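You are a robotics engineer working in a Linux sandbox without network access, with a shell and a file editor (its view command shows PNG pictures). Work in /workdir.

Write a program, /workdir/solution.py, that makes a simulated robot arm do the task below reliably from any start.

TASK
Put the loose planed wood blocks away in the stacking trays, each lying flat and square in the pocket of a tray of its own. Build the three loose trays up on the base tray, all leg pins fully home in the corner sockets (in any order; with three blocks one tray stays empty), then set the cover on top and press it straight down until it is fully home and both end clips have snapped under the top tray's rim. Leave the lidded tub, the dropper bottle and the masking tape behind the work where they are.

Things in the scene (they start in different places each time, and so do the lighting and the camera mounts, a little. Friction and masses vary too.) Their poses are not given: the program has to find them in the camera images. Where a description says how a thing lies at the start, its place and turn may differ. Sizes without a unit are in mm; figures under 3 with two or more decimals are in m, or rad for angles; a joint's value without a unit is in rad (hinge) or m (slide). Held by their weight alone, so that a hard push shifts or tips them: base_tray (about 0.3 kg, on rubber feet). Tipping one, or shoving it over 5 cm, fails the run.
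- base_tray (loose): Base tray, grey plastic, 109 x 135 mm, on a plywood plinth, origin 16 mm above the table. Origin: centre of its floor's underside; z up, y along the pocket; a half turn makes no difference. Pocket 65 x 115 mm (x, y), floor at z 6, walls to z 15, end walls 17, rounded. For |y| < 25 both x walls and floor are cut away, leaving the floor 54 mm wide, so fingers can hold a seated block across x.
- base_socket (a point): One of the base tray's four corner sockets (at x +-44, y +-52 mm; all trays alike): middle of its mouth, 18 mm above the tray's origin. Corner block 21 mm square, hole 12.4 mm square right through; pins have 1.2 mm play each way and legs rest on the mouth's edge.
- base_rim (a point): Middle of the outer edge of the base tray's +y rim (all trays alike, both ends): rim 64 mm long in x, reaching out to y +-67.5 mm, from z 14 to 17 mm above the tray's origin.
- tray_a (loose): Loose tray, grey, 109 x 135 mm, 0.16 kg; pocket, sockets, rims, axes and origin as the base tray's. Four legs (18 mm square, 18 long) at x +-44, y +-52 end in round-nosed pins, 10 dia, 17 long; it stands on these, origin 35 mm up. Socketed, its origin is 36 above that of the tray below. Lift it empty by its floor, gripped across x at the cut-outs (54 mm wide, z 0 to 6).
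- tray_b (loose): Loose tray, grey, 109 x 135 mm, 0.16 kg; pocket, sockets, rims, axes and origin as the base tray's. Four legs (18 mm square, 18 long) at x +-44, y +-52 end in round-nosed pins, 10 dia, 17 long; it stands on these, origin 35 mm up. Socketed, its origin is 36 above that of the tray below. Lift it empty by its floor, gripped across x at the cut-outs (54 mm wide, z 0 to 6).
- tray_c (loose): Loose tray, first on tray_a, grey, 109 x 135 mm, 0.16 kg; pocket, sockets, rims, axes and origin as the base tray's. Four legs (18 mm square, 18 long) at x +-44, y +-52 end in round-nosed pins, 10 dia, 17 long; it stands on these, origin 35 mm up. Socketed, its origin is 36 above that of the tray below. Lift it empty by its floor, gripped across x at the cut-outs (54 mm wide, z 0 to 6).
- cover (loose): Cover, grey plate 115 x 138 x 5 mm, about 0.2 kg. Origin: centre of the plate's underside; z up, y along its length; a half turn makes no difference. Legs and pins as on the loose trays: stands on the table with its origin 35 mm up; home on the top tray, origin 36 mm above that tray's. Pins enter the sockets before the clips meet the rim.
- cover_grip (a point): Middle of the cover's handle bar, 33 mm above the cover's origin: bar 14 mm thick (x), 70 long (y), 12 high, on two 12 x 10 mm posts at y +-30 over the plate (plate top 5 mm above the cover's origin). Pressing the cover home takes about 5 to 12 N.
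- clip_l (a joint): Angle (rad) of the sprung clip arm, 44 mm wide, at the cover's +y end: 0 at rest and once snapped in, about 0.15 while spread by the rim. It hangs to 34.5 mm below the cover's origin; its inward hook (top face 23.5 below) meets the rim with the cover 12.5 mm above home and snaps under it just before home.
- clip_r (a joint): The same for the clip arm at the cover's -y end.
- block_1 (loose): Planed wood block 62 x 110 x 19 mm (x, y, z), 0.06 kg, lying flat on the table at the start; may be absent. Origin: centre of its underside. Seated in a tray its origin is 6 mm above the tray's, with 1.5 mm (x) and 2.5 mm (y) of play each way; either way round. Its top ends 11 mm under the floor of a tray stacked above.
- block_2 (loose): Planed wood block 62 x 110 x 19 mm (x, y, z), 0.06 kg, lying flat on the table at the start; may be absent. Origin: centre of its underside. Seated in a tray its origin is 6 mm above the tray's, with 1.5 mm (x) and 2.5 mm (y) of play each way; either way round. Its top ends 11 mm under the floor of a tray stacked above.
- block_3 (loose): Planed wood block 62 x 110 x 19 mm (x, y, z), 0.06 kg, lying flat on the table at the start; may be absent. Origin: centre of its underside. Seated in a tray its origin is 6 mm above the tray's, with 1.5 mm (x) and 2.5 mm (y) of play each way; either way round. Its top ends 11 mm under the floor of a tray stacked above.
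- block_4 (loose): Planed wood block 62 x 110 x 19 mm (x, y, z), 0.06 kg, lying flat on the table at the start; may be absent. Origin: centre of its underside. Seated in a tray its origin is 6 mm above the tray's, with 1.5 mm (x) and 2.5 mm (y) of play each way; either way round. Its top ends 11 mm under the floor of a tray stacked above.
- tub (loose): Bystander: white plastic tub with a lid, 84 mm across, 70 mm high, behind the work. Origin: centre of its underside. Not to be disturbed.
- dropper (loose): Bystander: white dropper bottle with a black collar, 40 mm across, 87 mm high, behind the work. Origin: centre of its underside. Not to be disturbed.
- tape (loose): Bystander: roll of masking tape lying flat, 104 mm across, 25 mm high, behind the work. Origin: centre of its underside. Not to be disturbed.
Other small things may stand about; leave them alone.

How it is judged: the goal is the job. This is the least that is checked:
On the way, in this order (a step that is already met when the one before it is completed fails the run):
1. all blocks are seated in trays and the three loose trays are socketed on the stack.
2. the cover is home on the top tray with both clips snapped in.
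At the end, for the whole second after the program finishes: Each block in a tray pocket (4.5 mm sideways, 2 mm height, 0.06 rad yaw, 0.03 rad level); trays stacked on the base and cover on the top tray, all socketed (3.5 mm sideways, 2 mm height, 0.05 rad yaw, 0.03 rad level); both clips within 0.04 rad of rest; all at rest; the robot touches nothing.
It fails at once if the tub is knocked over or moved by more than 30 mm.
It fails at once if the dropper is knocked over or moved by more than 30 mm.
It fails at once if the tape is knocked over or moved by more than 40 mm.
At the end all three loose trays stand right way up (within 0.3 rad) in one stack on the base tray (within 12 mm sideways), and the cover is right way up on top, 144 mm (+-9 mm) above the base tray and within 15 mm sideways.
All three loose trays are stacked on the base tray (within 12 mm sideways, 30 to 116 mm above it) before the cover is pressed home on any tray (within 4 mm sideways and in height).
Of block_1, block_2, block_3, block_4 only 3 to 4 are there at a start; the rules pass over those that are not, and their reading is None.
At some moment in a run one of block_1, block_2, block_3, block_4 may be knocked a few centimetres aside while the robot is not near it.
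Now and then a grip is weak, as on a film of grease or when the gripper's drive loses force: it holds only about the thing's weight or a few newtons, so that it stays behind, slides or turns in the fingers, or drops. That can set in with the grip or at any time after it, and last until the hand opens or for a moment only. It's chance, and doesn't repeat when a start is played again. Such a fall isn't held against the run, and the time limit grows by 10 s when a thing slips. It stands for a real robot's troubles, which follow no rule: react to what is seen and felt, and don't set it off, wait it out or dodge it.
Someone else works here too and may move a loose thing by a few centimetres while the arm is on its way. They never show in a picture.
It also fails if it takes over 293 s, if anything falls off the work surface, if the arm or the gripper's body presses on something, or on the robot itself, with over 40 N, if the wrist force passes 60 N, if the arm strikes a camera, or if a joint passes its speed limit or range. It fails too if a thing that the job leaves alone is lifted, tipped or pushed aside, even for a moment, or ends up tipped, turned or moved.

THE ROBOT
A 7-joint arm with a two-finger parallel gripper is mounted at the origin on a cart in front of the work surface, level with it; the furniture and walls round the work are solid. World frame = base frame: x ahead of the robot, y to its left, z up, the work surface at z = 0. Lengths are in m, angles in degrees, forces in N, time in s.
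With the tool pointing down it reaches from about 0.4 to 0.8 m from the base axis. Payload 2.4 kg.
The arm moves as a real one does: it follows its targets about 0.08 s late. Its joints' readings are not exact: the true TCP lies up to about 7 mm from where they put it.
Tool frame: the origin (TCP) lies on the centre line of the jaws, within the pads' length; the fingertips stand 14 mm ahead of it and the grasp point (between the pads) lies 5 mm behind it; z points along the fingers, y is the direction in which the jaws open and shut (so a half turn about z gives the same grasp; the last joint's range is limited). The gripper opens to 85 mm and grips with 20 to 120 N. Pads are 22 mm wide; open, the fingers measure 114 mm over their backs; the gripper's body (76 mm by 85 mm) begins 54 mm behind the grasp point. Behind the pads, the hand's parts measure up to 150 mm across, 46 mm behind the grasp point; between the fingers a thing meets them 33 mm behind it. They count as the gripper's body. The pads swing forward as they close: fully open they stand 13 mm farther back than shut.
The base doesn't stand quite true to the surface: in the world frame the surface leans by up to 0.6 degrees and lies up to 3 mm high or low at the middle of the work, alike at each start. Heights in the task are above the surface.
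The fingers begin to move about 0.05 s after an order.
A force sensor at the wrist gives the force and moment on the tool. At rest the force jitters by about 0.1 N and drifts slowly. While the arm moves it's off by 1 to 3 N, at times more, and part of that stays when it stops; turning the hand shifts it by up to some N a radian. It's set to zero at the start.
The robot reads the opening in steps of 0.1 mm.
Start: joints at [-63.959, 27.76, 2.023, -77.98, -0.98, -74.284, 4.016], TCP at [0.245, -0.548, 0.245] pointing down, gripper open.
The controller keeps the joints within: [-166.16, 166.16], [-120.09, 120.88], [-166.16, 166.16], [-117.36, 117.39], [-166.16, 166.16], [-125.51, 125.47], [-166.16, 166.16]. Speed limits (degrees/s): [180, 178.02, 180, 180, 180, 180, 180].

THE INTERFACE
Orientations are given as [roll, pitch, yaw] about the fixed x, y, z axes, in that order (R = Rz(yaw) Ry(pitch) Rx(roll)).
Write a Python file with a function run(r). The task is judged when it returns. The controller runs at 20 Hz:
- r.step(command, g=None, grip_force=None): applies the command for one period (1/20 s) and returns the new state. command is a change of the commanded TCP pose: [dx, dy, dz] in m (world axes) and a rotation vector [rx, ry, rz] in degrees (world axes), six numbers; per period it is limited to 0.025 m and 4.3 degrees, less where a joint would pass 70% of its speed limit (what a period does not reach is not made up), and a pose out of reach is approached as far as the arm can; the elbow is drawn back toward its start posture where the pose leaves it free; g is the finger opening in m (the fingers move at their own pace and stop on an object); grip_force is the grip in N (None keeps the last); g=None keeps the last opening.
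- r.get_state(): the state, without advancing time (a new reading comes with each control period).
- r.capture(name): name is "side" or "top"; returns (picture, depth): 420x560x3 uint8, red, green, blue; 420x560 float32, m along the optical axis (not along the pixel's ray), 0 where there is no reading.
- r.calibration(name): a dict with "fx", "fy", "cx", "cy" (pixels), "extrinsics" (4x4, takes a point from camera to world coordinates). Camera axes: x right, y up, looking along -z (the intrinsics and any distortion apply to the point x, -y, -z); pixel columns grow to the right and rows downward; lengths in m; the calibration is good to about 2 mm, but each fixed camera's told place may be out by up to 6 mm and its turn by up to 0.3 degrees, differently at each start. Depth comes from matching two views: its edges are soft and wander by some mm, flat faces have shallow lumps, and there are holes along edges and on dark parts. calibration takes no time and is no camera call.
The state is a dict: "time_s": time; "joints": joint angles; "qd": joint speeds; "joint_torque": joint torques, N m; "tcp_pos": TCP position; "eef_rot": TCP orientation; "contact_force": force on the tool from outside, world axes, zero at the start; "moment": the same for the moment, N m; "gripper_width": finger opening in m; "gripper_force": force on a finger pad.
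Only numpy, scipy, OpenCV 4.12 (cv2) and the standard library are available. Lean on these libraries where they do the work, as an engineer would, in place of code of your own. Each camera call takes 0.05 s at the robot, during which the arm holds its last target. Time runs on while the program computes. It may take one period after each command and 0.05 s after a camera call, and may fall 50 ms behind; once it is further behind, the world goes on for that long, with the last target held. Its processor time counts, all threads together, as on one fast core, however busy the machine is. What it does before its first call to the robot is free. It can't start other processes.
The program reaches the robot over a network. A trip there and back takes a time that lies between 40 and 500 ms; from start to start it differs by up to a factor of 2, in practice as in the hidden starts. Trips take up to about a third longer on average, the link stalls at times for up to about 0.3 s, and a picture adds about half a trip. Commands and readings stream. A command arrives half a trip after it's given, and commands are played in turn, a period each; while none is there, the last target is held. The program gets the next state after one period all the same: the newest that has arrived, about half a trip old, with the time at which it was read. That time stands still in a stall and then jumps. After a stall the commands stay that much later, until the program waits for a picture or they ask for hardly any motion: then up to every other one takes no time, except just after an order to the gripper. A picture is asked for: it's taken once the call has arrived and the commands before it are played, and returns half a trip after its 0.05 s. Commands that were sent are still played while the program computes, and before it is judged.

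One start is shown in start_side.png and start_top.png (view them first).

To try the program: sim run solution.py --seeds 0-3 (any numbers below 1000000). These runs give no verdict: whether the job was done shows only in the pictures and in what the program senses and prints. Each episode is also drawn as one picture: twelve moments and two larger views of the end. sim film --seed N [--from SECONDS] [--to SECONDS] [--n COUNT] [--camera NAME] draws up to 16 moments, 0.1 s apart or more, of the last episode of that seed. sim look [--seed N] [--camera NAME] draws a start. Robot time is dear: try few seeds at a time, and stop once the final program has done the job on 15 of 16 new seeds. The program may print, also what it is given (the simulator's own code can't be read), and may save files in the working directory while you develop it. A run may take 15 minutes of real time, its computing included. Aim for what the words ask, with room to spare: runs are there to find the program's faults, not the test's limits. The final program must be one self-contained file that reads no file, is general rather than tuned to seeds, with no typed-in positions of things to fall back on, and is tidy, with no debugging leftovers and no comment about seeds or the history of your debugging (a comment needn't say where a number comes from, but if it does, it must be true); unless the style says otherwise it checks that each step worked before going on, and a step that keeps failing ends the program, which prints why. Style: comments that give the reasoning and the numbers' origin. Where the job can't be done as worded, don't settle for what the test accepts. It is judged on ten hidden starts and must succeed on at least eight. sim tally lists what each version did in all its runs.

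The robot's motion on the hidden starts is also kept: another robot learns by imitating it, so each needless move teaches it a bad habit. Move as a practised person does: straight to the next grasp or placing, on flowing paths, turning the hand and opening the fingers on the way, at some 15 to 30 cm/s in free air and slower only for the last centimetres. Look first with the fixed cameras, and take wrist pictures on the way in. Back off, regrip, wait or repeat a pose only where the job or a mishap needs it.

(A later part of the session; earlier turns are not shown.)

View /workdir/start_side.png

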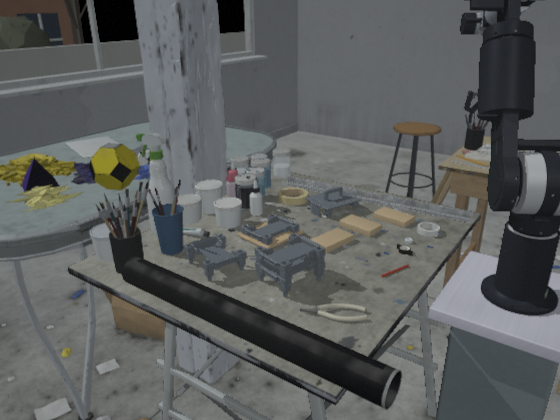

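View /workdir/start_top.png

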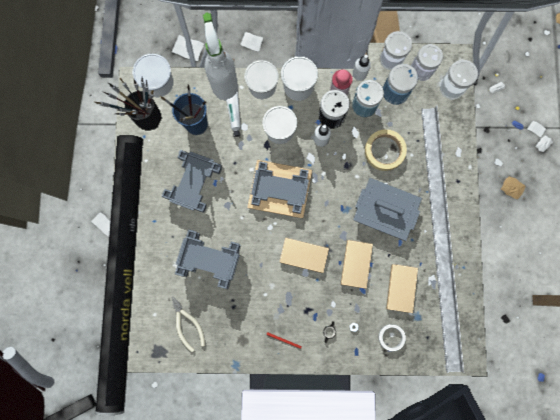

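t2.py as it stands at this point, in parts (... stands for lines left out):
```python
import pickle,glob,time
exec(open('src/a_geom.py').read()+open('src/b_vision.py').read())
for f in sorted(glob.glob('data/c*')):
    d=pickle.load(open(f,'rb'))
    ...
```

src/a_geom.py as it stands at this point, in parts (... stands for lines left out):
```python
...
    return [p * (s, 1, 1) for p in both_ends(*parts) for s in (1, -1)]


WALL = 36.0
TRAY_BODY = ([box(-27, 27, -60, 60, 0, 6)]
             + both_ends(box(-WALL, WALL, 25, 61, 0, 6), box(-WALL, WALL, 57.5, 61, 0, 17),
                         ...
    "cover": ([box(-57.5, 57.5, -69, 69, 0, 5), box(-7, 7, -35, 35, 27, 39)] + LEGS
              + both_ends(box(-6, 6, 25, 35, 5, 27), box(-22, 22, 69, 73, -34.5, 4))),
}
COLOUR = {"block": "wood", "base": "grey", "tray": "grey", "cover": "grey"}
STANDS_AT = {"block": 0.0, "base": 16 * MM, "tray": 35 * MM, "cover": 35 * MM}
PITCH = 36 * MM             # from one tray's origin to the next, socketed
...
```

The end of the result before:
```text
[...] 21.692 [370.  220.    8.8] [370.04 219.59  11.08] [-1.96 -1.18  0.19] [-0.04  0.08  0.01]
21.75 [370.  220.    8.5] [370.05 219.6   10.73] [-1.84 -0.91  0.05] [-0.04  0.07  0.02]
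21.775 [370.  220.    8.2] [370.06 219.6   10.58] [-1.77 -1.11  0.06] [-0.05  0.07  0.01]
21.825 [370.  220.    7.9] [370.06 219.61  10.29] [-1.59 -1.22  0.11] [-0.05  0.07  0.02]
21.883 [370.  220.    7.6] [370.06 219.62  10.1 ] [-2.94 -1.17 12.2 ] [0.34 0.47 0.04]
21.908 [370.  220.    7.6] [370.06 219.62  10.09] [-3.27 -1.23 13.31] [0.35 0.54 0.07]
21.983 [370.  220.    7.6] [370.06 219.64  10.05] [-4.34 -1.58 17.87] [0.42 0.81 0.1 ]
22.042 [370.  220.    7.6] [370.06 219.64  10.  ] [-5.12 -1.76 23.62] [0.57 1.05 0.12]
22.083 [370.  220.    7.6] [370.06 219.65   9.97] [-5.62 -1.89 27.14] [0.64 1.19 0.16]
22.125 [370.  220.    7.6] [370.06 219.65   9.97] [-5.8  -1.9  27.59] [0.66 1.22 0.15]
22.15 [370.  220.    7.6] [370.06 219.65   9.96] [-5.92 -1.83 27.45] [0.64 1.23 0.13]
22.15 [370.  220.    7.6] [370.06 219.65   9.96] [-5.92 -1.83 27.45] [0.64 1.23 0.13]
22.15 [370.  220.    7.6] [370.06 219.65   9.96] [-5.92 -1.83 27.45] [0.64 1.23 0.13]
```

```bash
cd /workdir; python3 - <<'E'
s=open('src/a_geom.py').read()
s='''"""Put the wood blocks into the stacking trays, stack the trays on the base tray and snap the cover on.

Seeing.    Depth edges wander by more than the parts' play, so depth only says roughly what is where. Poses come from
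           fitting the parts' outlines to the colour pictures. The first pair of pictures also ties the two cameras
           to each other and to the table, whose surface is z = 0 of the frame everything is planned in.
Hand-eye.  The arm's readings are off by several mm. A Kalman filter learns that error, and where the thing lies in
           the fingers, from the hand and its load in the side pictures and from the touch of each placing.
Doing.     Block, tray, block, tray ..., then the cover. The hand stops just above each grasp and each placing for
           one picture, and the last millimetres are felt. A mishap leads to a fresh look and another try.
"""
'''+s
a=s.index("WALL = 36.0"); b=s.index("COLOUR = {")
s=s[:a]+'''def post(x, y, half, z0, z1, bevel):
    """A square upright with its four edges taken off."""
    near = half - bevel
    return np.vstack([box(x - half, x + half, y - near, y + near, z0, z1),
                      box(x - near, x + near, y - half, y + half, z0, z1)])


# Read from pictures: the walls' outer faces, the bevels, the clips' brackets and the handle's rounded ends.
TRAY_BODY = ([box(-27, 27, -60, 60, 0, 6)]
             + both_ends(box(-38, 38, 25, 62, 0, 6), box(-38, 38, 57.5, 63, 0, 15), box(-32, 32, 58, 67.5, 14, 17))
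             + four_corners(box(32.5, 38, 25, 61, 0, 15), post(44, 52, 10.5, 0, 18, 1.5)))
LEGS = four_corners(post(44, 52, 9, -18, 0, 1.5), lathe([(5.2, -18), (5.2, -30), (3.6, -33.5), (1, -35)], 44, 52, 8))
SHAPES = {
    "block": [box(-31, 31, -55, 55, 0, 19)],
    "base": TRAY_BODY,
    "tray": TRAY_BODY + LEGS,
    "cover": ([box(-57.5, 57.5, -69, 69, 0, 5), box(-7, 7, -32, 32, 27, 39)] + LEGS
              + both_ends(box(-6, 6, 25, 35, 5, 34), box(-24.5, 24.5, 69, 75.5, 0, 5),
                          box(-22, 22, 69, 72.5, -34.5, 0))),
}
'''+s[b:]+'''
# The hand in the tool frame, read from pictures. Its round black body and wrist look alike from all sides, which
# makes them good markers; the grey collar between them and the fingers' linkage only cover their outlines.
BODY = lathe([(37.3, -150), (37.3, -100)], sides=24)
WRIST = lathe([(24.5, -250), (24.5, -173)], sides=24)
COLLAR = lathe([(23, -175), (23, -150)])
LINKAGE = np.vstack([box(-20, 20, -68, 68, -97, -30), box(-38, 38, -30, 30, -97, -90)])
FOREARM = lathe([(50, -300), (50, -245)])


def tips_ahead(width):
    """How far the fingertips stand ahead of the TCP: 14 mm shut, 1 mm fully open, on the arc of a 57 mm link."""
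    return 14 * MM - 0.93 * (57 * MM - np.sqrt((57 * MM) ** 2 - (width / 2 - 5 * MM) ** 2))


def fingers(width):
    tip, inner = tips_ahead(width) / MM, width / MM / 2
    return both_ends(box(-11, 11, inner, inner + 14.5, tip - 45, tip))


def edge_points(parts):
    """Points, at most 8 mm apart, round the upper face of each part: enough to keep clear of it."""
    points = []
    for part in parts:
        low, high = part.min(0), part.max(0)
        xs, ys = (np.linspace(low[i], high[i], int((high[i] - low[i]) / (8 * MM)) + 2) for i in (0, 1))
        points += [(x, y, high[2]) for x in xs for y in ys if x in xs[[0, -1]] or y in ys[[0, -1]]]
    return np.array(points)


PLINTH = box(-63, 63, -71, 71, -16, 0)          # read from pictures
RIDGES = {kind: edge_points(parts + [PLINTH] * (kind == "base")) for kind, parts in SHAPES.items()}


class Thing:
    def __init__(self, kind, T):
        self.kind, self.T = kind, T
        self.failures = 0

    def parts(self):
        return [apply(self.T, part) for part in SHAPES[self.kind]]

    def ridges(self):
        return apply(self.T, RIDGES[self.kind])
'''
open('src/a_geom.py','w').write(s)

s=open('src/b_vision.py').read()
a=s.index("def outline(view"); b=s.index("    starts, ends, first = [], [], 0")
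c=s.index("    a, b = np.concatenate(starts)")
s=s[:a]+'''def outline(view, T, parts, behind=(), before=()):
    """Points, about a pixel apart, on the outline of a shape at T (in the shape's frame) and their outward normals
    in the picture. Left out is what merges with parts behind it or is covered by parts before it (both in pixels)."""
    fine = 4
    corners = np.vstack(parts)
    uv = view.project(apply(T, corners))[0]
    origin = uv.min(0) - 4
    canvas = np.zeros(((np.ptp(uv, axis=0) + 8) * fine).astype(int)[::-1], np.uint8)

    def draw(polygon, value):
        cv2.fillConvexPoly(canvas, np.rint((polygon - origin) * fine * 16).astype(np.int32), value, shift=4)

    for polygon in behind:
        draw(polygon, 2)
    starts, ends, first = [], [], 0
    for part in parts:
        hull = first + cv2.convexHull(uv[first:first + len(part)].astype(np.float32), returnPoints=False)[:, 0]
        draw(uv[hull], 1)
        starts.append(hull)
        ends.append(np.concatenate([hull[1:], hull[:1]]))
        first += len(part)
    for polygon in before:
        draw(polygon, 2)
'''+s[c:]
s=s.replace('''    def __init__(self, view, parts, colour, where, used, hiders=()):
        self.view, self.parts, self.colour, self.hiders = view, parts, colour, hiders
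''','''    def __init__(self, view, parts, colour, where, used, behind=(), before=()):
        self.view, self.parts, self.colour = view, parts, colour
        self.behind, self.before = ([view.polygon(part) for part in group] for group in (behind, before))
''').replace("self.parts, self.hiders)","self.parts, self.behind, self.before)")
s=s.replace('''c["cy"] - c["fy"] * q[..., 1] / d], -1), d
''','''c["cy"] - c["fy"] * q[..., 1] / d], -1), d

    def polygon(self, part):
        return cv2.convexHull(self.project(part)[0].astype(np.float32))[:, 0]

    def range_to(self, part):
        return np.linalg.norm(part.mean(0) - self.camera[:3, 3])
''')
s=s.replace("        self.last = uv, offset, found\n","        self.last = uv, offset, found\n")
s=s.replace("fattened by 0.3 pixel","fattened by 0.2 pixel").replace("[0.12, 0.12, 0.3]","[0.12, 0.12, 0.2]")
s=s.replace('''def fit(outlines''','''def outline_among(view, thing, neighbours, where, used, hand=()):
    """A thing's Outline, allowing for the things it touches and for the fingers."""
    middle = view.range_to(apply(thing.T, SHAPES[thing.kind][0]))
    behind, before = [], list(hand)
    for other in neighbours:
        if other is not thing and apart(other.T, thing.T) < 0.1 and abs(other.T[2, 3] - thing.T[2, 3]) < 0.075:
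            for part in other.parts():
                if view.range_to(part) < middle:
                    before.append(part)
                elif COLOUR[other.kind] == COLOUR[thing.kind]:
                    behind.append(part)
    return Outline(view, SHAPES[thing.kind], COLOUR[thing.kind], where, used, behind, before)


def fit(outlines''')
s=s.replace('''# ----------------------------------------------------------------------------- finding things from above
''','''def refine(views, thing, neighbours, spread, hand=(), reaches=(3, 2, 1.5)):
    """(pose, agreement, points in agreement) of a thing near thing.T; spread is how far off its six freedoms may be."""
    free = np.flatnonzero(spread)

    def where(x):
        d = np.zeros(6)
        d[free] = x
        return nudged(thing.T, d)

    outlines = [outline_among(view, thing, neighbours, where, range(len(free)), hand) for view in views]
    x, _ = fit(outlines, np.zeros(len(free)), np.diag(np.asarray(spread)[free] ** 2), reaches)
    return where(x), agreement(outlines), sum(o.hits for o in outlines)


def scan(view, thing, rivals):
    """The most likely pose of a thing that was pushed up to 8 cm aside; it cannot be where one of its rivals is."""
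    shifts = np.pad(np.mgrid[-80:81:5, -80:81:5].reshape(2, -1).T * MM, ((0, 0), (0, 1)))
    for rival in rivals:
        shifts = shifts[np.linalg.norm((thing.T[:3, 3] + shifts - rival.T[:3, 3])[:, :2], axis=1) > 0.055]
    centre, depth = view.project(thing.T[:3, 3])
    moves = view.project(thing.T[:3, 3] + shifts)[0] - centre
    seen = ~view.masks["dark"] & (view.nearest > depth - 0.15)
    inside = np.where(seen, view.masks[COLOUR[thing.kind]] * 2 - 1, 0).astype(np.int8)
    best = (-np.inf, thing.T)
    for angle in np.radians(np.arange(-42, 43, 7)):
        T = nudged(thing.T, np.array([0, 0, 0, 0, 0, angle]))
        points, normals = (a[::3] for a in outline(view, T, SHAPES[thing.kind]))
        uv = view.project(apply(T, points))[0] + moves[:, None]
        inner, outer = pick(inside, uv - 1.5 * normals), pick(inside, uv + 1.5 * normals)
        score = ((inner > 0) & (outer < 0)).mean(1) - (inner < 0).mean(1)
        if score.max() > best[0]:
            best = (score.max(), pose(T[:3, 3] + shifts[score.argmax()], T[:3, :3]))
    return best[1]


# ----------------------------------------------------------------------------- finding things from above
''')
s+='''

def height_map(top):
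    return cv2.medianBlur(top.cloud()[..., 2].astype(np.float32), 3)


def take_stock(top):
    """The things as they stand at the start, roughly, or None if the picture does not show all of them."""
    heights, things = height_map(top), []

    def on_plinth(T):
        return pick(top.masks["wood"], top.project(apply(T, box(-46, 46, -15, 15, 0, 0)))[0]).mean() > 0.5

    for kind, lift, least, most in (("base", 0, 1, 1), ("cover", 0, 1, 1), ("tray", PITCH, 1, 1), ("tray", 0, 1, 1),
                                    ("block", 0, 3, 4)):
        found = [T for _, T in candidates(top, heights, kind, STANDS_AT[kind] + lift, 0.55)
                 if all(apart(T, other.T) > 0.06 for other in things) and (kind != "base" or on_plinth(T))]
        if len(found) < least:
            return None
        things += [Thing(kind, T) for T in found[:most]]
    return things


MIDDLE = np.array([0.55, 0.0, 0.0])         # of the arm's reach; leans and turns are taken about this point


def register(views, things):
    """Fit the things and both cameras' poses at once, so that the cameras agree and the table is z = 0.
    Returns the lean of the table, as the nudge about MIDDLE that takes the robot's frame into the table's."""
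    def camera(view, x):
        return nudged(pose(MIDDLE), np.r_[0, 0, x[:3], 0]) @ pose(-MIDDLE) @ nudged(view.camera, x[3:9])

    def placed(thing, x):
        return nudged(thing.T, np.array([x[0], x[1], 0, 0, 0, x[2]]))

    outlines, cameras = [], [np.r_[0:3, 3:9], np.r_[0:3, 9:15]]
    for i, thing in enumerate(things):
        parts = SHAPES[thing.kind]
        if thing.T[2, 3] > STANDS_AT[thing.kind] + PITCH / 2:
            parts = parts + [part - PITCH * UP for part in parts]
        for view, own in zip(views, cameras):
            # Moving the camera one way looks the same as moving the thing the other way.
            outlines.append(Outline(view, parts, COLOUR[thing.kind],
                                    lambda x, v=view, t=thing: v.camera @ inv(camera(v, x)) @ placed(t, x[9:]),
                                    np.r_[own, 15 + 3 * i:18 + 3 * i]))
    # About half the task's bounds: table 3 mm and 0.6 degrees, cameras 6 mm and 0.3 degrees.
    spread = np.r_[2 * MM, 0.005, 0.005, ([3 * MM] * 3 + [0.0025] * 3) * 2, [0.01, 0.01, 0.1] * len(things)]
    x, _ = fit(outlines, np.zeros(len(spread)), np.diag(spread ** 2), (5, 5, 3, 2, 1.5, 1.5))
    for i, thing in enumerate(things):
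        thing.T = placed(thing, x[15 + 3 * i:])
    for view, own in zip(views, cameras):
        view.place(camera(view, x[own]))
    return np.r_[0, 0, x[:3], 0]


def find_anywhere(top, side, thing, others):
    """The pose of a thing that fell, perhaps askew or onto another, or None."""
    kind, heights, cloud = thing.kind, height_map(top), top.cloud()
    places = sorted((c for lift in np.arange(0, 0.16, 0.018)
                     for c in candidates(top, heights, kind, STANDS_AT[kind] + lift, 0.35)), key=lambda c: -c[0])
    tried, best = [other.T for other in others if COLOUR[other.kind] == COLOUR[kind]], (0.65, None)
    known = len(tried)
    for _, T in places:
        if len(tried) > known + 5 or any(apart(T, U) < 0.025 and abs(T[2, 3] - U[2, 3]) < 0.02 for U in tried):
            continue
        tried.append(T)
        # A plane through the depth of its flat face says how it leans.
        face = {"block": 19 * MM, "tray": FLOOR, "cover": 5 * MM}[kind]
        across = (-45, -35, -25, 25, 35, 45) if kind == "cover" else (-16, -8, 0, 8, 16)
        spots = np.array(list(itertools.product(across, range(-36, 37, 6), [face / MM]))) * MM
        uv = top.project(apply(T, spots))[0]
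        points = apply(inv(T), pick(cloud, uv)[(pick(top.depth, uv) > 0) & pick(top.masks[COLOUR[kind]], uv)])
        if len(points) < 20:
            continue
        a, b, c = np.linalg.lstsq(np.c_[points[:, :2], np.ones(len(points))], points[:, 2], rcond=None)[0]
        guess = Thing(kind, T @ pose((0, 0, c - face), turn((np.arctan(b), -np.arctan(a), 0))))
        guess.T, score, _ = refine([top, side], guess, others, [0.01] * 3 + [0.15] * 3, reaches=(5, 5, 4, 3, 2, 2, 1.5))
        if score > best[0] and not any(np.linalg.norm(guess.T[:3, 3] - U[:3, 3]) < 0.015 for U in tried[:known]):
            best = (score, guess.T)
    return best[1]
'''
open('src/b_vision.py','w').write(s)
E
cat > src/c_arm.py <<'E'


# ----------------------------------------------------------------------------- where the hand really is

class HandEye:
    """Kalman filter for the map from the arm's readings to the table's frame, and for the load's place in the hand.
    Unknowns: shift (3) and turn (3) of the frame, stretch of the workspace (9), turn of the tool (3), load (6)."""
    HAND, ALL, LOAD = np.arange(18), np.arange(24), slice(18, 24)

    def __init__(self, lean):
        self.x = np.r_[lean, np.zeros(18)]
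        self.P = np.diag(np.r_[[4.5 * MM] * 3, [0.003] * 3, [0.003] * 9, [0.004] * 3, [MM] * 6] ** 2)
        self.grasp = np.eye(4)

    def hand(self, reading, x=None):
        x = self.x if x is None else x
        arm, R = reading[:3, 3] - MIDDLE, turn(x[3:6])
        return pose(MIDDLE + x[:3] + (R + x[6:15].reshape(3, 3)) @ arm, turn(x[15:18]) @ R @ reading[:3, :3])

    def in_hand(self, x=None):
        return nudged(self.grasp, (self.x if x is None else x)[self.LOAD])

    def load(self, reading, x=None):
        return self.hand(reading, x) @ self.in_hand(x)

    def reading_for(self, hand):
        """The reading at which the hand is at the given pose; the map is all but the identity, so it iterates fast."""
        reading = hand
        for _ in range(2):
            reading = nudged(reading, difference(hand, self.hand(reading)))
        return reading

    def drift(self):
        """Allow for the part of the arm's error that changes from pose to pose in ways the model lacks."""
        self.P[np.diag_indices(24)] += np.r_[[0.25 * MM] * 3, np.zeros(12), [0.0007] * 3, np.zeros(6)] ** 2

    def constrain(self, reading, T, spread):
        """Take in that the load was at T, give or take spread along and about T's own axes."""
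        def error(x):
            return difference(inv(T) @ self.load(reading, x), np.eye(4))

        e = error(self.x)
        J = np.array([error(self.x + step) - e for step in np.eye(24) * 1e-5]).T / 1e-5
        K = np.linalg.solve(J @ self.P @ J.T + np.diag(np.square(spread)), J @ self.P).T
        self.x, self.P = self.x - K @ e, self.P - K @ J @ self.P

    def take(self, reading, T, nominal):
        """The fingers have closed on a thing at T. They centre and square it across the jaws; along the pads it
        stays where it lay."""
        self.grasp = nominal
        self.x[self.LOAD], self.P[self.LOAD], self.P[:, self.LOAD] = 0, 0, 0
        self.P[self.LOAD, self.LOAD] = np.diag(np.array([0.02, 0.2 * MM, 0.02, 0.004, 0.1, 0.002]) ** 2)
        self.constrain(reading, T, [1, 0.5 * MM, 0.3 * MM, 0.003, 1, 1])

    def loosen(self):
        """The load may have slid or turned between the pads."""
        self.P[self.LOAD, self.LOAD] += np.diag(np.array([6 * MM, 0, 6 * MM, 0.03, 0.15, 0]) ** 2)

    def hand_outlines(self, view, reading):
        T = self.hand(reading)
        return [Outline(view, [part], "dark", lambda x: self.hand(reading, x), self.HAND,
                        before=[apply(T, cover) for cover in covers])
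                for part, covers in ((BODY, (COLLAR, LINKAGE)), (WRIST, (FOREARM,)))]


# ----------------------------------------------------------------------------- moving

PERIOD = 0.05
CRUISE, ACCELERATION, TURN_RATE = 0.28, 0.6, np.radians(70)
# Measured on the table: the arm gives way by 1 mm per 10 N, and a reading is about 0.25 s behind its command. So
# wherever contact is expected, the command is kept within this lead of the last reading, which bounds the force.
LEAD = 3.6 * MM
SENSOR_BEHIND = 0.178       # measured likewise: the moments are about a point this far behind the TCP


def ease(t):
    t = np.clip(t, 0, 1)
    return t * t * (3 - 2 * t)


class Arm:
    """The robot, commanded by absolute poses in the frame of its readings."""

    def __init__(self, r):
        self.r, self.state = r, r.get_state()
        self.target = self.reading()

    def reading(self):
        s = self.state
        return pose(s["tcp_pos"], Rotation.from_euler("xyz", s["eef_rot"], degrees=True).as_matrix())

    def wrench(self):
        return np.r_[self.state["contact_force"], self.state["moment"]]

    @property
    def width(self):
        return self.state["gripper_width"]

    def step(self, T=None, opening=None, force=None):
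        d = np.zeros(6) if T is None else difference(T, self.target)
        d /= max(1, np.linalg.norm(d[:3]) / 0.02, np.linalg.norm(d[3:]) / np.radians(4.2))
        self.target = nudged(self.target, d)
        self.state = self.r.step(np.r_[d[:3], np.degrees(d[3:])], opening, force)

    def capture(self, name):
        picture = self.r.capture(name)
        self.state = self.r.get_state()
        return picture

    def wrist_after(self, T):
        """The last joint's angle, in degrees, after the shortest turn from here to the downward pose T."""
        return self.state["joints"][6] + wrist_change(self.target, T)

    def along(self, points, turned, goal, speed=CRUISE):
        """Poses, a period apart, along a dense path; turned is the share of the turn toward goal made at each point."""
        start, spin = self.target, difference(goal, self.target)[3:]
        ds = np.linalg.norm(np.diff(points, axis=0), axis=1) + 1e-7
        heading = np.diff(points, axis=0) / ds[:, None]
        bend = np.linalg.norm(np.diff(heading, axis=0), axis=1) / ds[1:] + 1e-6
        twist = np.linalg.norm(spin) * np.diff(turned)[1:] / ds[1:] + 1e-6
        v = np.r_[0, np.minimum(speed, np.minimum(np.sqrt(1.5 * ACCELERATION / bend), TURN_RATE / twist)), 0]
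        for i in range(len(ds)):
            v[i + 1] = min(v[i + 1], np.sqrt(v[i] ** 2 + 2 * ACCELERATION * ds[i]))
        for i in reversed(range(len(ds))):
            v[i] = min(v[i], np.sqrt(v[i + 1] ** 2 + 1.4 * ACCELERATION * ds[i]))
        times = np.r_[0, np.cumsum(2 * ds / (v[1:] + v[:-1]))]
        s = np.r_[0, np.cumsum(ds)]
        # Smoothing the progress takes the jerk out without leaving the path.
        ticks = np.arange(-PERIOD, times[-1] + 2.5 * PERIOD, PERIOD)
        progress = gaussian_filter1d(np.interp(ticks, times, s), 1.3, mode="nearest")
        progress[-1] = s[-1]
        for at in progress:
            yield pose([np.interp(at, s, axis) for axis in points.T],
                       turn(spin * np.interp(at, s, turned)) @ start[:3, :3])

    def straight(self, goal, speed):
        """Poses along a short line whose sideways part and turn are over by half way."""
        t = np.linspace(0, 1, 30)
        start, early = self.target[:3, 3], ease(2 * t)
        return self.along(start + (goal[:3, 3] - start) * np.c_[early, early, t], early, goal, speed)

    def arc(self, goal, obstacles, radius, hang):
        """Poses along the shortest of a family of arcs that leave and arrive vertically and keep a disc, which hangs
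        below the TCP, above the obstacles."""
        t = np.linspace(0, 1, 61)
        start, end, over = self.target[:3, 3], goal[:3, 3], ease(t)
        track = start[:2] + over[:, None] * (end - start)[:2]
        near = cKDTree(obstacles[:, :2]).query_ball_point(track, radius)
        floor = np.array([obstacles[ids, 2].max(initial=0) for ids in near]) + hang
        span = np.linalg.norm((end - start)[:2])
        needed = floor + np.minimum(0.02, 3 * MM + 0.3 * span * np.minimum(over, 1 - over))
        z0, z1 = max(start[2], needed[0] + MM), max(end[2], needed[-1] + MM)
        handles = np.geomspace(0.005 + 0.12 * span, 0.4, 14)
        a, b = (h.reshape(-1, 1) for h in np.meshgrid(handles, handles))
        z = z0 * (1 - t) ** 3 + 3 * (z0 + a) * t * (1 - t) ** 2 + 3 * (z1 + b) * t * t * (1 - t) + z1 * t ** 3
        length = np.hypot(np.diff(z), np.diff(over) * span).sum(1)
        z = z[(length + 100 * (needed - z).max(1).clip(0)).argmin()]
        rise, fall = (np.linspace(p, q, int(abs(q - p) / (2 * MM)) + 1 + (p != q))
                      for p, q in ((start[2], z0), (z1, end[2])))
        over = np.r_[np.zeros(len(rise) - 1), over, np.ones(len(fall) - 1)]
        points = np.c_[start[:2] + over[:, None] * (end - start)[:2], np.r_[rise[:-1], z, fall[1:]]]
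        return self.along(points, over, goal)

    def brake(self, last):
        """Come to rest from the speed at which the step from the pose last was made."""
        d = difference(self.target, last)
        for share in (0.7, 0.4, 0.15):
            self.step(nudged(self.target, share * d))


def wrist_change(A, B):
    """By how many degrees the last joint turns from one downward pose to another, the short way round."""
    swing = np.arctan2(B[1, 3], B[0, 3]) - np.arctan2(A[1, 3], A[0, 3])
    return np.degrees(swing - difference(B, A)[5])
E
cat > src/d_job.py <<'E'


# ----------------------------------------------------------------------------- the job

class Handling:
    """How a kind of thing is gripped and put in. Heights are above the thing's origin."""

    def __init__(self, kind, width, tips, force, entry, seat):
        self.width, self.force, self.entry, self.seat = width * MM, force, entry * MM, seat * MM
        corners = np.vstack(SHAPES[kind])
        self.top, self.bottom = corners[:, 2].max(), corners[:, 2].min()
        self.radius = np.linalg.norm(corners[:, :2], axis=1).max()
        # The tool's pose on the thing: pointing down, jaws across its x.
        self.tool = pose((0, 0, tips * MM + tips_ahead(self.width)), np.array([[0, 1, 0], [1, 0, 0], [0, 0, -1]]))


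# entry: the height above home at which it can first meet the tray below; seat: home, above that tray's origin.
HANDLING = {
    # The tips stay 6 mm clear of the table. The corner blocks stand 12 mm above the pocket's floor.
    "block": Handling("block", width=62, tips=6, force=30, entry=12, seat=6),
    # The tips reach 6 mm under the floor, and so end 5 mm above the block in the tray below.
    "tray": Handling("tray", width=54, tips=-6, force=40, entry=17, seat=36),
    # The tips stay 4 mm above the plate: should the bar slide under the press, they soon bear on the plate.
    "cover": Handling("cover", width=14, tips=9, force=60, entry=17, seat=36),
}
HALF_TURN = flat(0, 0, 0, np.pi)
ON_TABLE = np.array([4 * MM, 4 * MM, 0, 0, 0, 0.06])        # spread for a thing that should not have moved
GOOD_FIT = 0.75
WRIST_RANGE = 150           # of the last joint's 166 degrees; the elbow's drift takes up the rest
ASIDE = np.array([0.31, -0.38, 0.2])        # with the hand here the arm hides the work from neither camera
TRIES = 4


class Job:
    def __init__(self, r):
        self.arm = Arm(r)
        self.lenses = {name: r.calibration(name) for name in ("top", "side")}
        self.cameras = {name: np.array(lens["extrinsics"]) for name, lens in self.lenses.items()}
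        self.plastic = {name: 0.1 for name in self.lenses}
        self.stack, self.loose = [], []
        self.held = self.picked_at = self.released_at = None
        self.survey_start()

    def run(self):
        while self.loose:
            thing = self.choose()
            try:
                self.fetch(thing)
                self.deliver(thing)
            except Mishap as mishap:
                print(f"{self.arm.state['time_s']:.1f} s: {mishap}")
                thing.failures += 1
                if thing.failures >= TRIES:
                    raise GiveUp(f"{TRIES} tries with one {thing.kind} failed; the last time, {mishap}")
                self.recover(thing)
        self.follow(self.arm.straight(raised(self.arm.target, 0.07), CRUISE))

    # ---- looking

    def look(self, name):
        return View(*self.arm.capture(name), self.lenses[name], self.cameras[name], self.plastic[name])

    def survey_start(self):
        for _ in range(3):
            top = self.look("top")
            things = take_stock(top)
            if things:
                break
        else:
            raise GiveUp("the base tray, three trays, the cover and at least three blocks are not all in sight")
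        views = {"top": top, "side": self.look("side")}
        floors = np.vstack([apply(t.T, box(-15, 15, -y, y, 6, 6)) for t in things[:4] for y in (10, 25, 40)])
        for name, view in views.items():
            self.plastic[name] = np.median(pick(view.hue, view.project(floors)[0]))
            view.learn_plastic(self.plastic[name])
        self.eye = HandEye(register(list(views.values()), things))
        self.cameras = {name: view.camera for name, view in views.items()}
        self.stack, self.loose = things[:1], things[1:] + [Thing("tray", raised(things[2].T, -PITCH))]

        # Whatever else stands up from the table is to be kept clear of.
        points = top.cloud(2).reshape(-1, 3)
        points[:, 2] = height_map(top)[::2, ::2].ravel()
        points = points[((points > (0.3, -0.5, 0.014)) & (points < (0.9, 0.55, 0.3))).all(1)]
        for thing in things:
            points = points[(np.abs(apply(inv(thing.T), points)[:, :2]) > RIDGES[thing.kind].max(0)[:2] + 0.02).any(1)]
        self.clutter = points

    def things(self):
        return self.stack + self.loose

    def top_tray(self):
        return [thing for thing in self.stack if thing.kind in ("base", "tray")][-1]

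    def home_of(self, thing):
        return raised(self.top_tray().T, HANDLING[thing.kind].seat)

    def is_home(self, thing, T):
        """Anything that has not gone in rests 9 mm or more too high, at least at one end."""
        home = self.home_of(thing)
        square = abs(np.sin(yaw_of(T) - yaw_of(home))) < 0.06
        return square and apart(T, home) < 4 * MM and abs(T[2, 3] - home[2, 3]) < 2.5 * MM and tilt_of(T) < 0.04

    def burden_of(self, thing):
        """The loose things that lie on this one."""
        outline_xy = [cv2.convexHull((t.ridges()[:, :2] / MM).astype(np.float32)) for t in [thing] + self.loose]
        return [other for other, hull in zip(self.loose, outline_xy[1:])
                if other is not thing and other.T[2, 3] > STANDS_AT[other.kind] + 3 * MM
                and other.ridges()[:, 2].max() > thing.ridges()[:, 2].max()
                and cv2.intersectConvexConvex(outline_xy[0], hull)[0] > 50]

    def hand_parts(self):
        T = self.eye.hand(self.arm.reading())
        return [apply(T, part) for part in fingers(self.arm.width)]

    def track(self, view, thing):
        """Bring a resting thing's pose up to date, with the pile it tops. True if it was seen, False if it is
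        missed, None if too much of it is hidden to say."""
        pile = [other for other in self.things() if other is not self.held and apart(other.T, thing.T) < 0.01]
        around = [other for other in self.things() if other is not thing]
        T, score, hits = refine([view], thing, around, ON_TABLE, self.hand_parts())
        if score < GOOD_FIT:
            if hits < 0.75 * 20 and hits / max(score, 1e-6) < 20:
                return None
            rivals = [other for other in around if other not in pile and other is not self.held
                      and COLOUR[other.kind] == COLOUR[thing.kind]]
            guess = Thing(thing.kind, scan(view, thing, rivals))
            shift = guess.T @ inv(thing.T)
            around = [Thing(other.kind, shift @ other.T) if other in pile else other for other in around]
            T, score, hits = refine([view], guess, around, ON_TABLE, self.hand_parts(), (4, 3, 2, 1.5))
            if score < GOOD_FIT or hits < 30:
                return False
        if apart(T, thing.T) > 5 * MM:
            print(f"{self.arm.state['time_s']:.1f} s: a {thing.kind} has moved by {apart(T, thing.T) / MM:.0f} mm")
        shift = T @ inv(thing.T)
        for other in pile if apart(T, thing.T) > 2.5 * MM else [thing]:
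            other.T = shift @ other.T
        return True

    def sight_hand(self, view, load=None):
        """Update the hand-eye filter from the hand, and the thing it holds, in a side picture. False if that thing
        is not where the filter can put it."""
        eye, reading = self.eye, self.arm.reading()
        outlines = eye.hand_outlines(view, reading)
        if load:
            load.T = eye.load(reading)
            outlines.append(outline_among(view, load, self.things(), lambda x: eye.load(reading, x), eye.ALL,
                                          self.hand_parts()))
        doubt = np.sqrt(np.linalg.eigvalsh(eye.P[:3, :3] + eye.P[18:21, 18:21])[1])
        x, P = fit(outlines, eye.x, eye.P, (6, 5, 4, 3, 2, 1.5) if doubt > 2 * MM else (3, 2, 1.5))
        if agreement(outlines[2:] if load else outlines) < (GOOD_FIT if load else 0.5):
            return False
        eye.x, eye.P = x, P
        if load:
            load.T = eye.load(reading)
        return True

    def check_load(self, view, thing):
        """Find the thing in the fingers; it may have slid a little, as long as it can still be put in."""
        if not self.sight_hand(view, thing):
            self.eye.loosen()
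            if not self.sight_hand(view, thing):
                raise Mishap(f"the {thing.kind} is not in the fingers as it should be")
            print(f"{self.arm.state['time_s']:.1f} s: the {thing.kind} has shifted in the fingers")
        along, _, deeper, _, pitch, _ = self.eye.x[self.eye.LOAD]
        if abs(along) > 13 * MM or not -5 * MM < deeper < 9 * MM or abs(pitch) > 0.15:
            raise Mishap(f"the {thing.kind} sits too crooked in the fingers")

    def review(self, top):
        """Update the stack and the loose things from a top picture taken while the hand is away at a grasp."""
        self.track(top, self.top_tray())
        if self.released_at is not None:
            # A block stays where the fingers left it, so seeing it there shows just where the hand was.
            block = self.stack[-1]
            T, score, hits = refine([top], block, self.stack, ON_TABLE)
            if score > GOOD_FIT and hits > 40 and apart(T, self.eye.load(self.released_at)) < 3 * MM:
                block.T = T
                self.eye.constrain(self.released_at, T, [0.5 * MM, 0.5 * MM, 1, 1, 1, 0.006])
            self.released_at = None
        for thing in self.loose:
            if apart(thing.T, self.arm.target) > 0.1 and not self.burden_of(thing):
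                self.track(top, thing)

    # ---- planning

    def obstacles(self, without=None):
        return np.vstack([self.clutter] + [thing.ridges() for thing in self.things() if thing is not without])

    def room(self, thing):
        """(margin, opening) for gripping a thing: the opening shares the gap beside it between both faces of the
        fingers, and the margin is what the hand then has to spare."""
        how = HANDLING[thing.kind]
        points = apply(inv(thing.T @ how.tool), self.obstacles(without=thing))
        along, across, behind = np.abs(points[:, 0]), np.abs(points[:, 1]), tips_ahead(how.width) - points[:, 2]
        # Fingers 22 mm wide and 14.5 thick; from 36 mm up the linkage, 40 wide and 32 thick; from 70 up the body.
        gap = min((across - how.width / 2 - thick)[(along < half + 4 * MM) & (behind > up - 3 * MM)].min(initial=1)
                  for half, thick, up in np.array([(11, 14.5, 0), (20, 32, 36), (38, 12, 70)]) * MM)
        margin = np.clip(gap / 2, 3.5 * MM, 11.5 * MM)
        return gap - margin, how.width + 2 * margin

    def choose(self):
        """The next thing: a block for an empty tray, else a tray, at last the cover. Of those the hand can get at,
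        the highest goes first, then the one that the growing stack would crowd most."""
        kinds = {thing.kind for thing in self.loose}
        filled = self.stack[-1].kind == "block"
        kind = "block" if "block" in kinds and not filled else "tray" if "tray" in kinds else "cover"
        free = [thing for thing in self.loose if thing.kind == kind and not self.burden_of(thing)]
        if not free:
            raise GiveUp(f"the next {kind} lies under something else")
        # Until the first grasp has shown where the hand is, it needs all the room it can get.
        enough = 11 * MM if len(self.stack) == 1 else 4 * MM
        return max(free, key=lambda t: (t.T[2, 3] > STANDS_AT[kind] + 3 * MM, min(self.room(t)[0], enough),
                                        -apart(t.T, self.stack[0].T)))

    def orient(self, thing):
        """Of the half turns that make no difference to the thing, take the one that turns the hand least."""
        tool, options = HANDLING[thing.kind].tool, []
        for T in (thing.T, thing.T @ HALF_TURN):
            for home in (self.home_of(thing), self.home_of(thing) @ HALF_TURN):
                first = self.arm.wrist_after(T @ tool)
                second = first + wrist_change(T @ tool, home @ tool)
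                cost = abs(difference(T @ tool, self.arm.target)[5]) + abs(difference(home, T)[5])
                options.append((cost + max(0, abs(first) - WRIST_RANGE, abs(second) - WRIST_RANGE), T))
        thing.T = min(options, key=lambda option: option[0])[1]

    def hand_at_home(self, thing):
        """The held thing's home, the way round that is nearer, and the reading at which it is there."""
        options = []
        for home in (self.home_of(thing), self.home_of(thing) @ HALF_TURN):
            reading = self.eye.reading_for(home @ inv(self.eye.in_hand()))
            beyond = max(0, abs(self.arm.wrist_after(reading)) - WRIST_RANGE - 8)
            options.append((abs(difference(reading, self.arm.target)[5]) + beyond, home, reading))
        return min(options, key=lambda option: option[0])[1:]

    # ---- moving

    def holding(self):
        return abs(self.arm.width - HANDLING[self.held.kind].width) < 3 * MM

    def follow(self, poses, opening=None):
        """Run through poses, setting the fingers once under way; stop if the load is lost or something is hit."""
        arm, start, rest = self.arm, self.arm.target, self.arm.wrench()
        for T in poses:
            last = arm.target
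            arm.step(T, opening if apart(T, start) > 0.015 else None)
            if self.held and not self.holding():
                arm.brake(last)
                raise Mishap(f"the {self.held.kind} slipped out of the fingers")
            if arm.state["contact_force"][2] - max(rest[2], 0) > 9:
                arm.step(raised(arm.reading(), 3 * MM))
                raise Mishap("the hand met something on its way")
        arm.step(opening=opening)

    def travel(self, goal, opening=None):
        if self.held:
            how = HANDLING[self.held.kind]
            radius, hang = how.radius, how.tool[2, 3] - how.bottom
        else:
            radius, hang = 0.06, tips_ahead(min(self.arm.width, opening or 1))
        error = self.eye.hand(goal)[:3, 3] - goal[:3, 3]
        self.follow(self.arm.arc(goal, self.obstacles(without=self.held) - error, radius + 8 * MM, hang), opening)
        self.eye.drift()

    def fetch(self, thing):
        arm, eye, how = self.arm, self.eye, HANDLING[thing.kind]
        self.orient(thing)
        # The last look is taken with the fingertips 15 mm above the thing: it may have been moved meanwhile.
        above = pose((0, 0, how.top + 15 * MM + tips_ahead(how.width) - how.tool[2, 3])) @ how.tool
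        for _ in range(3):
            aimed, opening = thing.T, self.room(thing)[1]
            self.travel(eye.reading_for(aimed @ above), opening)
            side = self.look("side")
            self.sight_hand(side)
            if not (self.track(side, thing) or self.track(self.look("top"), thing)):
                raise Mishap(f"the {thing.kind} is not to be seen where it was")
            if apart(aimed, thing.T) < 8 * MM and abs(difference(aimed, thing.T)[5]) < 0.1:
                break
        else:
            raise Mishap(f"the {thing.kind} keeps moving")
        self.follow(arm.straight(eye.reading_for(thing.T @ how.tool), 0.06))

        arm.step(opening=max(0, how.width - 12 * MM), force=how.force)
        self.review(self.look("top"))
        for _ in range(30):
            if arm.state["gripper_force"] > 0.6 * how.force or arm.width < how.width - 4 * MM:
                break
            arm.step()
        self.held = thing
        if not self.holding():
            raise Mishap(f"the fingers closed to {arm.width / MM:.0f} mm, not on the {thing.kind}")
        side = self.look("side")
        # The arm is at rest now: whatever separates target and reading is its sag.
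        self.picked_at = arm.target = arm.reading()
        eye.take(self.picked_at, thing.T, inv(how.tool))
        self.check_load(side, thing)

    def deliver(self, thing):
        arm, how = self.arm, HANDLING[thing.kind]
        # A cover that is already on its pins may have one clip under the rim: it is only pressed, not lifted.
        started = (thing.kind == "cover" and apart(thing.T, self.home_of(thing)) < 4 * MM
                   and thing.T[2, 3] - self.home_of(thing)[2, 3] < 13 * MM)
        if not started:
            self.hover(thing)
        home, seat = self.hand_at_home(thing)
        self.insert(thing, seat)
        reading = arm.reading()
        if abs(reading[2, 3] - seat[2, 3]) < 3 * MM:
            self.eye.constrain(reading, home, [1.5 * MM, 2.5 * MM, 0.4 * MM, 0.02, 0.02, 0.03])

        self.let_go()
        thing.T = home
        T, score, hits = refine([self.look("side")], thing, self.stack, [MM, MM, 5 * MM, 0.04, 0.04, 0.01],
                                self.hand_parts(), (5, 4, 2, 1.5))
        if hits > 25 and (score < 0.6 or not self.is_home(thing, T)):
            thing.T = T
            raise Mishap(f"the {thing.kind} does not lie home after letting go")
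        self.released_at = reading if thing.kind == "block" else None
        self.loose.remove(thing)
        self.stack.append(thing)

    def hover(self, thing):
        """Carry the thing to 7 mm above first contact, and look at it and at the stack, which may have been moved."""
        tray = self.top_tray()
        for _ in range(3):
            self.travel(raised(self.hand_at_home(thing)[1], HANDLING[thing.kind].entry + 7 * MM))
            side = self.look("side")
            self.check_load(side, thing)
            aimed = [other.T for other in self.stack]
            before = tray.T
            if self.track(side, tray) is False:
                raise Mishap("the stack is not to be seen where it was")
            if apart(before, tray.T) < 3 * MM and abs(difference(before, tray.T)[5]) < 0.05:
                # It has not moved, and the top camera's word on its place is the better one.
                for other, T in zip(self.stack, aimed):
                    other.T = T
                return
        raise Mishap("the stack keeps moving")

    def insert(self, thing, seat):
        """Feel the held thing down to the reading seat, stepping aside when it lands on an edge."""
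        how, aside = HANDLING[thing.kind], np.zeros(2)
        sight = self.top_tray().T[:2, 3] - self.cameras["side"][:2, 3]
        for attempt in range(6):
            # The cover's clips take up to 12 N from 12.5 mm above home; twice that shows a solid stop.
            firm = (14 * MM, 24) if thing.kind == "cover" else (how.entry - 7 * MM, 5)
            height, wrench, aside = self.feel_down(seat, aside, how.entry, firm)
            if height < (2 * MM if thing.kind == "cover" else how.entry - 7.5 * MM):
                return
            print(f"{self.arm.state['time_s']:.1f} s: the {thing.kind} caught {height / MM:.0f} mm above home")
            force, moment = wrench[:3], wrench[3:]
            if thing.kind == "block":
                # The moment tells which edge rests on a wall: step away from that wall.
                drop = SENSOR_BEHIND + how.tool[2, 3]
                contact = np.array([-moment[1] - drop * force[0], moment[0] - drop * force[1]]) / force[2]
                axes = thing.T[:2, :2]
                aside = aside - axes @ (np.clip(axes.T @ contact / (0.031, 0.055), -1, 1) ** 3 * (1.6 * MM, 2.4 * MM))
            elif np.linalg.norm(force[:2]) > 0.5 * force[2]:
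                # The pins' round noses push toward the sockets.
                aside = aside + 2 * MM * force[:2] / np.linalg.norm(force[:2])
            else:
                # The side camera is least sure along its line of sight.
                aside = (3 * MM) * (attempt // 2 + 1) * (-1) ** attempt * sight / np.linalg.norm(sight)
            if height > how.entry - 7.5 * MM:
                self.follow(self.arm.straight(raised(self.arm.target, max(how.entry + 2 * MM - height, 2 * MM)), 0.03))
        raise Mishap(f"the {thing.kind} will not go in")

    def feel_down(self, seat, aside, entry, firm):
        """Line up over seat + aside and go down until something resists, giving way to sideways forces. Below the
        height firm[0] it takes firm[1] N to count as a stop. Returns height, wrench and sideways offset there."""
        arm = self.arm
        off = difference(arm.target, nudged(seat, np.r_[aside, np.zeros(4)]))
        z, off[2] = off[2], 0
        lining_up = max(5, np.linalg.norm(off[:3]) / (0.02 * PERIOD), np.linalg.norm(off[3:]) / (0.2 * PERIOD))
        rest, strongest = arm.wrench(), np.zeros(6)
        lowest = -7 * MM if firm[1] > 10 else -5 * MM
        for tick in range(1, 400):
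            height, wrench = arm.state["tcp_pos"][2] - seat[2, 3], arm.wrench() - rest
            if not self.holding():
                raise Mishap(f"the {self.held.kind} slipped out of the fingers")
            if wrench[2] > (firm[1] if height < firm[0] else 5) or height < lowest:
                break
            if height > entry + 2 * MM and np.linalg.norm(wrench[:3]) < 2:
                rest = rest + 0.3 * wrench          # the sensor's offset, followed while nothing can touch
            else:
                sideways = np.linalg.norm(wrench[:2])
                aside = aside + 0.04 * MM * wrench[:2] * max(0, 1 - 0.6 / max(sideways, 1e-6))
            speed = (0.013 if z > 1.5 * MM else 0.007) * min(1, tick / 3)
            lower = max(z - speed * PERIOD, height - LEAD - max(wrench[2], 0) * 0.07 * MM)
            z = min(z, lower if tick > lining_up + 2 else max(lower, entry + 3 * MM))
            arm.step(nudged(seat, np.r_[aside, z, 0, 0, 0] + off * (1 - ease(tick / lining_up))))
        # Take back the lead at once. The force peaks in the readings that are still on their way.
        arm.step(raised(arm.target, height - z))
        if height > firm[0] - MM:
            for _ in range(4):
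                strongest = max(strongest, wrench, key=lambda w: w[2])
                arm.step()
                wrench = arm.wrench() - rest
        return height, strongest, aside

    def let_go(self):
        opening = HANDLING[self.held.kind].width + 16 * MM
        self.held = None
        self.arm.step(opening=opening)
        for _ in range(3):
            self.arm.step()

    # ---- mishaps

    def recover(self, thing):
        """Put down what is held, clear the view and find everything again."""
        arm = self.arm
        if self.held and self.holding() and self.picked_at is not None:
            self.put_back()
        if self.held:
            self.let_go()
        self.picked_at = self.released_at = None
        self.follow(arm.straight(raised(arm.target, 0.06), CRUISE))
        hand = flat(*ASIDE, yaw_of(arm.target) + np.arctan2(ASIDE[1], ASIDE[0])
                    - np.arctan2(arm.target[1, 3], arm.target[0, 3])) @ pose(R=np.diag([1, -1, -1]))
        self.travel(hand)
        top, side = self.look("top"), self.look("side")

        self.loose.remove(thing)
        lost = [other for other in self.loose if not self.burden_of(other) and self.track(top, other) is False]
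        for missing in [thing] + lost:
            T = find_anywhere(top, side, missing, [other for other in self.things() if other is not missing])
            if T is not None:
                standing = Thing(missing.kind, flat(*T[:2, 3], STANDS_AT[missing.kind], yaw_of(T)))
                if abs(T[2, 3] - standing.T[2, 3]) < 3 * MM and tilt_of(T) < 0.05:
                    T = refine([top, side], standing, self.things(), ON_TABLE)[0]
                missing.T = T
            elif missing is thing:
                raise GiveUp(f"the {thing.kind} is lost, or lies so that it cannot be gripped")
            if missing is thing:
                self.loose.append(thing)
        self.track(top, self.top_tray())
        if thing.kind != "cover" and self.is_home(thing, thing.T):
            thing.T = flat(*thing.T[:2, 3], self.home_of(thing)[2, 3], yaw_of(thing.T))
            self.loose.remove(thing)
            self.stack.append(thing)

    def put_back(self):
        """Return the hand to where it closed; a thing that has turned in the fingers rights itself on landing."""
        try:
            if np.linalg.norm(difference(self.arm.target, self.picked_at)[:3]) > 2 * MM:
                self.travel(raised(self.picked_at, 0.035))
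                self.feel_down(raised(self.picked_at, 7 * MM), np.zeros(2), 0.02, (1, 15))
        except Mishap as mishap:
            print(f"while putting it back, {mishap}")


def run(r):
    try:
        Job(r).run()
        print("Done: the blocks are in their trays, the trays stacked and the cover pressed home.")
    except GiveUp as reason:
        print(f"Stopped: {reason}.")
E
cat > src/z_dev.py <<'E'

# ---- dev harness
import pickle, os, time, traceback, functools
np.set_printoptions(precision=2,suppress=True,linewidth=200)
REC=dict(steps=[],caps=[],ev=[],sights=[])
class Rec:
    def __init__(s,r): s.r=r
    def step(s,c,g=None,f=None):
        st=s.r.step(c,g,f); REC['steps'].append((np.array(c),g,st)); return st
    def capture(s,n):
        p=s.r.capture(n); REC['caps'].append((n,p,s.r.get_state(),len(REC['steps']))); return p
    def get_state(s): return s.r.get_state()
    def calibration(s,n): REC[n]=s.r.calibration(n); return REC[n]
JOB=[None]
def ev(*a):
    t=JOB[0].arm.state['time_s'] if JOB[0] else 0
    REC['ev'].append('%6.2f #%d c%d '%(t,len(REC['steps']),len(REC['caps'])-1)+' '.join(str(x) for x in a))
_refine=refine
def refine(views,thing,*a,**k):
    t=time.process_time(); T,sc,h=_refine(views,thing,*a,**k); ev('   refine',REC['caps'][-1][0],thing.kind,'d',difference(T,thing.T)*1e3,'score %.2f hits %d  %dms'%(sc,h,1e3*(time.process_time()-t))); return T,sc,h
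_fit=fit; LAST=[None]
def fit(o,*a,**k):
    LAST[0]=o; return _fit(o,*a,**k)
def wrap(name,pre=None,post=None):
    f=getattr(Job,name)
    def g(self,*a,**k):
        JOB[0]=self; c=pre(self,*a) if pre else None; out=f(self,*a,**k)
        if post: post(self,c,out,*a)
        return out
    setattr(Job,name,g)
def sh_post(j,c,out,view,load=None):
    rd=j.arm.reading(); h=j.eye.hand(rd)
    ev('  sight',out,[(int(o.hits),int(o.misses)) for o in LAST[0]],'dhand',difference(h,c[0])[:3]*1e3,'err',difference(h,rd)*1e3,('dload %s inhand %s'%(difference(j.eye.load(rd),c[1])*1e3,j.eye.x[18:]*1e3)) if load else '','lag',difference(rd,j.arm.target)[:3]*1e3,'%dms'%(1e3*(time.process_time()-c[2])))
    REC['sights'].append((len(REC['caps'])-1,rd,j.eye.x.copy(),j.eye.grasp,load.kind if load else None))
wrap('sight_hand',lambda j,*a:(j.eye.hand(j.arm.reading()),j.eye.load(j.arm.reading()),time.process_time()),sh_post)
wrap('fetch',lambda j,t:ev('FETCH',t.kind,t.T[:3,3]*1e3,round(np.degrees(yaw_of(t.T))),'room',np.array(j.room(t))*1e3))
wrap('deliver',lambda j,t:ev('DELIVER w %.1f f %.1f'%(j.arm.width*1e3,j.arm.state['gripper_force'])))
wrap('recover',lambda j,t:ev('RECOVER'),lambda j,c,o,t:ev('recovered',t.T[:3,3]*1e3,'tilt %.2f'%tilt_of(t.T),t in j.stack))
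def fd_post(j,c,out,*a):
    F=np.array([s['contact_force'] for _,_,s in REC['steps'][c:]]); F=F-F[min(4,len(F)-1)]
    ev('  FEEL h %.2f'%(out[0]*1e3),'aside',out[2]*1e3,'w',out[1],'maxlat %.1f'%np.linalg.norm(F[:,:2],axis=1).max(),'n',len(F))
wrap('feel_down',lambda j,*a:len(REC['steps']),fd_post)
wrap('survey_start',None,lambda j,c,o:(ev('start lean',j.eye.x[:6]*1e3,j.plastic,len(j.loose)),REC.update(cams=j.cameras,plastic=j.plastic)))
#INJECT
_run=run
def run(r):
    try: _run(Rec(r))
    except Exception: print(traceback.format_exc())
    tag='%d'%round(abs(REC['top']['extrinsics'][0,3]*1e5))+'_%d'%round(abs(REC['top']['extrinsics'][1,3]*1e5))
    open('logs/%s.txt'%tag,'w').write('\n'.join(REC['ev'])+'\n'); pickle.dump(REC,open('logs/%s.pkl'%tag,'wb')); print('log',tag)
E
mkdir -p logs; cat > mk.sh <<'E'
cat src/a_geom.py src/b_vision.py src/c_arm.py src/d_job.py > solution.py; cat solution.py src/z_dev.py > dev.py
E
sh mk.sh; cat > t5.py <<'E'
import pickle,glob,time
exec(open('solution.py').read())
np.set_printoptions(precision=2,suppress=True,linewidth=200)
class Fake:
    def __init__(s,d): s.d=d
    def get_state(s): return s.d['s']
    def calibration(s,n): return s.d['cal_'+n]
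    def capture(s,n): return s.d[n][0]
for f in sorted(glob.glob('data/c*')):
    t=time.time(); j=Job(Fake(pickle.load(open(f,'rb')))); print(round(time.time()-t,2),j.eye.x[:6]*1e3,len(j.clutter),[(t.kind,round(j.room(t)[0]*1e3)) for t in j.loose]); t=j.choose(); j.orient(t)
    g=j.eye.reading_for(raised(t.T@HANDLING['block'].tool,.03)); P=list(j.arm.arc(g,j.obstacles(),.07,.01)); print(len(P))
for f in ('ex1','ex2'):
  d=pickle.load(open('data/%s.pkl'%f,'rb')); c=d['caps']
  j=Job(Fake(dict(s=c[0][2],cal_top=d['top'],cal_side=d['side'],top=[c[0][0]],side=[c[0][1]])))
  for k in c[1:]:
    j.arm.state=k[2]; v=View(*k[1],d['side'],j.cameras['side']); j.eye.drift(); rd=j.arm.reading(); h0=j.eye.hand(rd); ok=j.sight_hand(v); h=j.eye.hand(rd)
    os_=j.eye.hand_outlines(v,rd); r=[]
    for o in os_:
        o.trace(j.eye.x); off,_=o.measure(j.eye.x,2); n=o.normals[o.last[2]]; r.append((int(o.hits),int(o.misses),np.linalg.lstsq(np.c_[n,np.ones(len(n))],off,rcond=None)[0]))
    print(ok,difference(h,h0)[:3]*1e3,difference(h,rd)*1e3,r,'tip z %.1f'%((h[2,3]-tips_ahead(j.arm.width))*1e3))
E
python3 t5.py
```

```text
0.97 [  0.     0.     1.65 -10.32   0.03   0.  ] 4801 [('cover', 95), ('tray', 122), ('tray', 35), ('block', 10), ('block', 20), ('block', 11), ('block', 30), ('tray', -36)]
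71
0.92 [  0.     0.     1.33 -10.36   5.69   0.  ] 3433 [('cover', 132), ('tray', 60), ('tray', 52), ('block', 31), ('block', 11), ('block', 34), ('block', 131), ('tray', -36)]
69
0.7 [ 0.    0.   -1.18 -3.4   6.47  0.  ] 3593 [('cover', 288), ('tray', 604), ('tray', 83), ('block', 7), ('block', 17), ('block', 75), ('tray', -36)]
60
0.76 [ 0.    0.   -0.4  -6.58  7.44  0.  ] 3520 [('cover', 39), ('tray', 194), ('tray', 187), ('block', 20), ('block', 13), ('block', 11), ('tray', -36)]
65
Traceback (most recent call last):
  File "/workdir/t5.py", line 10, in <module>
    t=time.time(); j=Job(Fake(pickle.load(open(f,'rb')))); print(round(time.time()-t,2),j.eye.x[:6]*1e3,len(j.clutter),[(t.kind,round(j.room(t)[0]*1e3)) for t in j.loose]); t=j.choose(); j.orient(t)
                     ~~~^^^^^^^^^^^^^^^^^^^^^^^^^^^^^^^^^
  File "<string>", line 758, in __init__
  File "<string>", line 786, in survey_start
GiveUp: the base tray, three trays, the cover and at least three blocks are not all in sight
```

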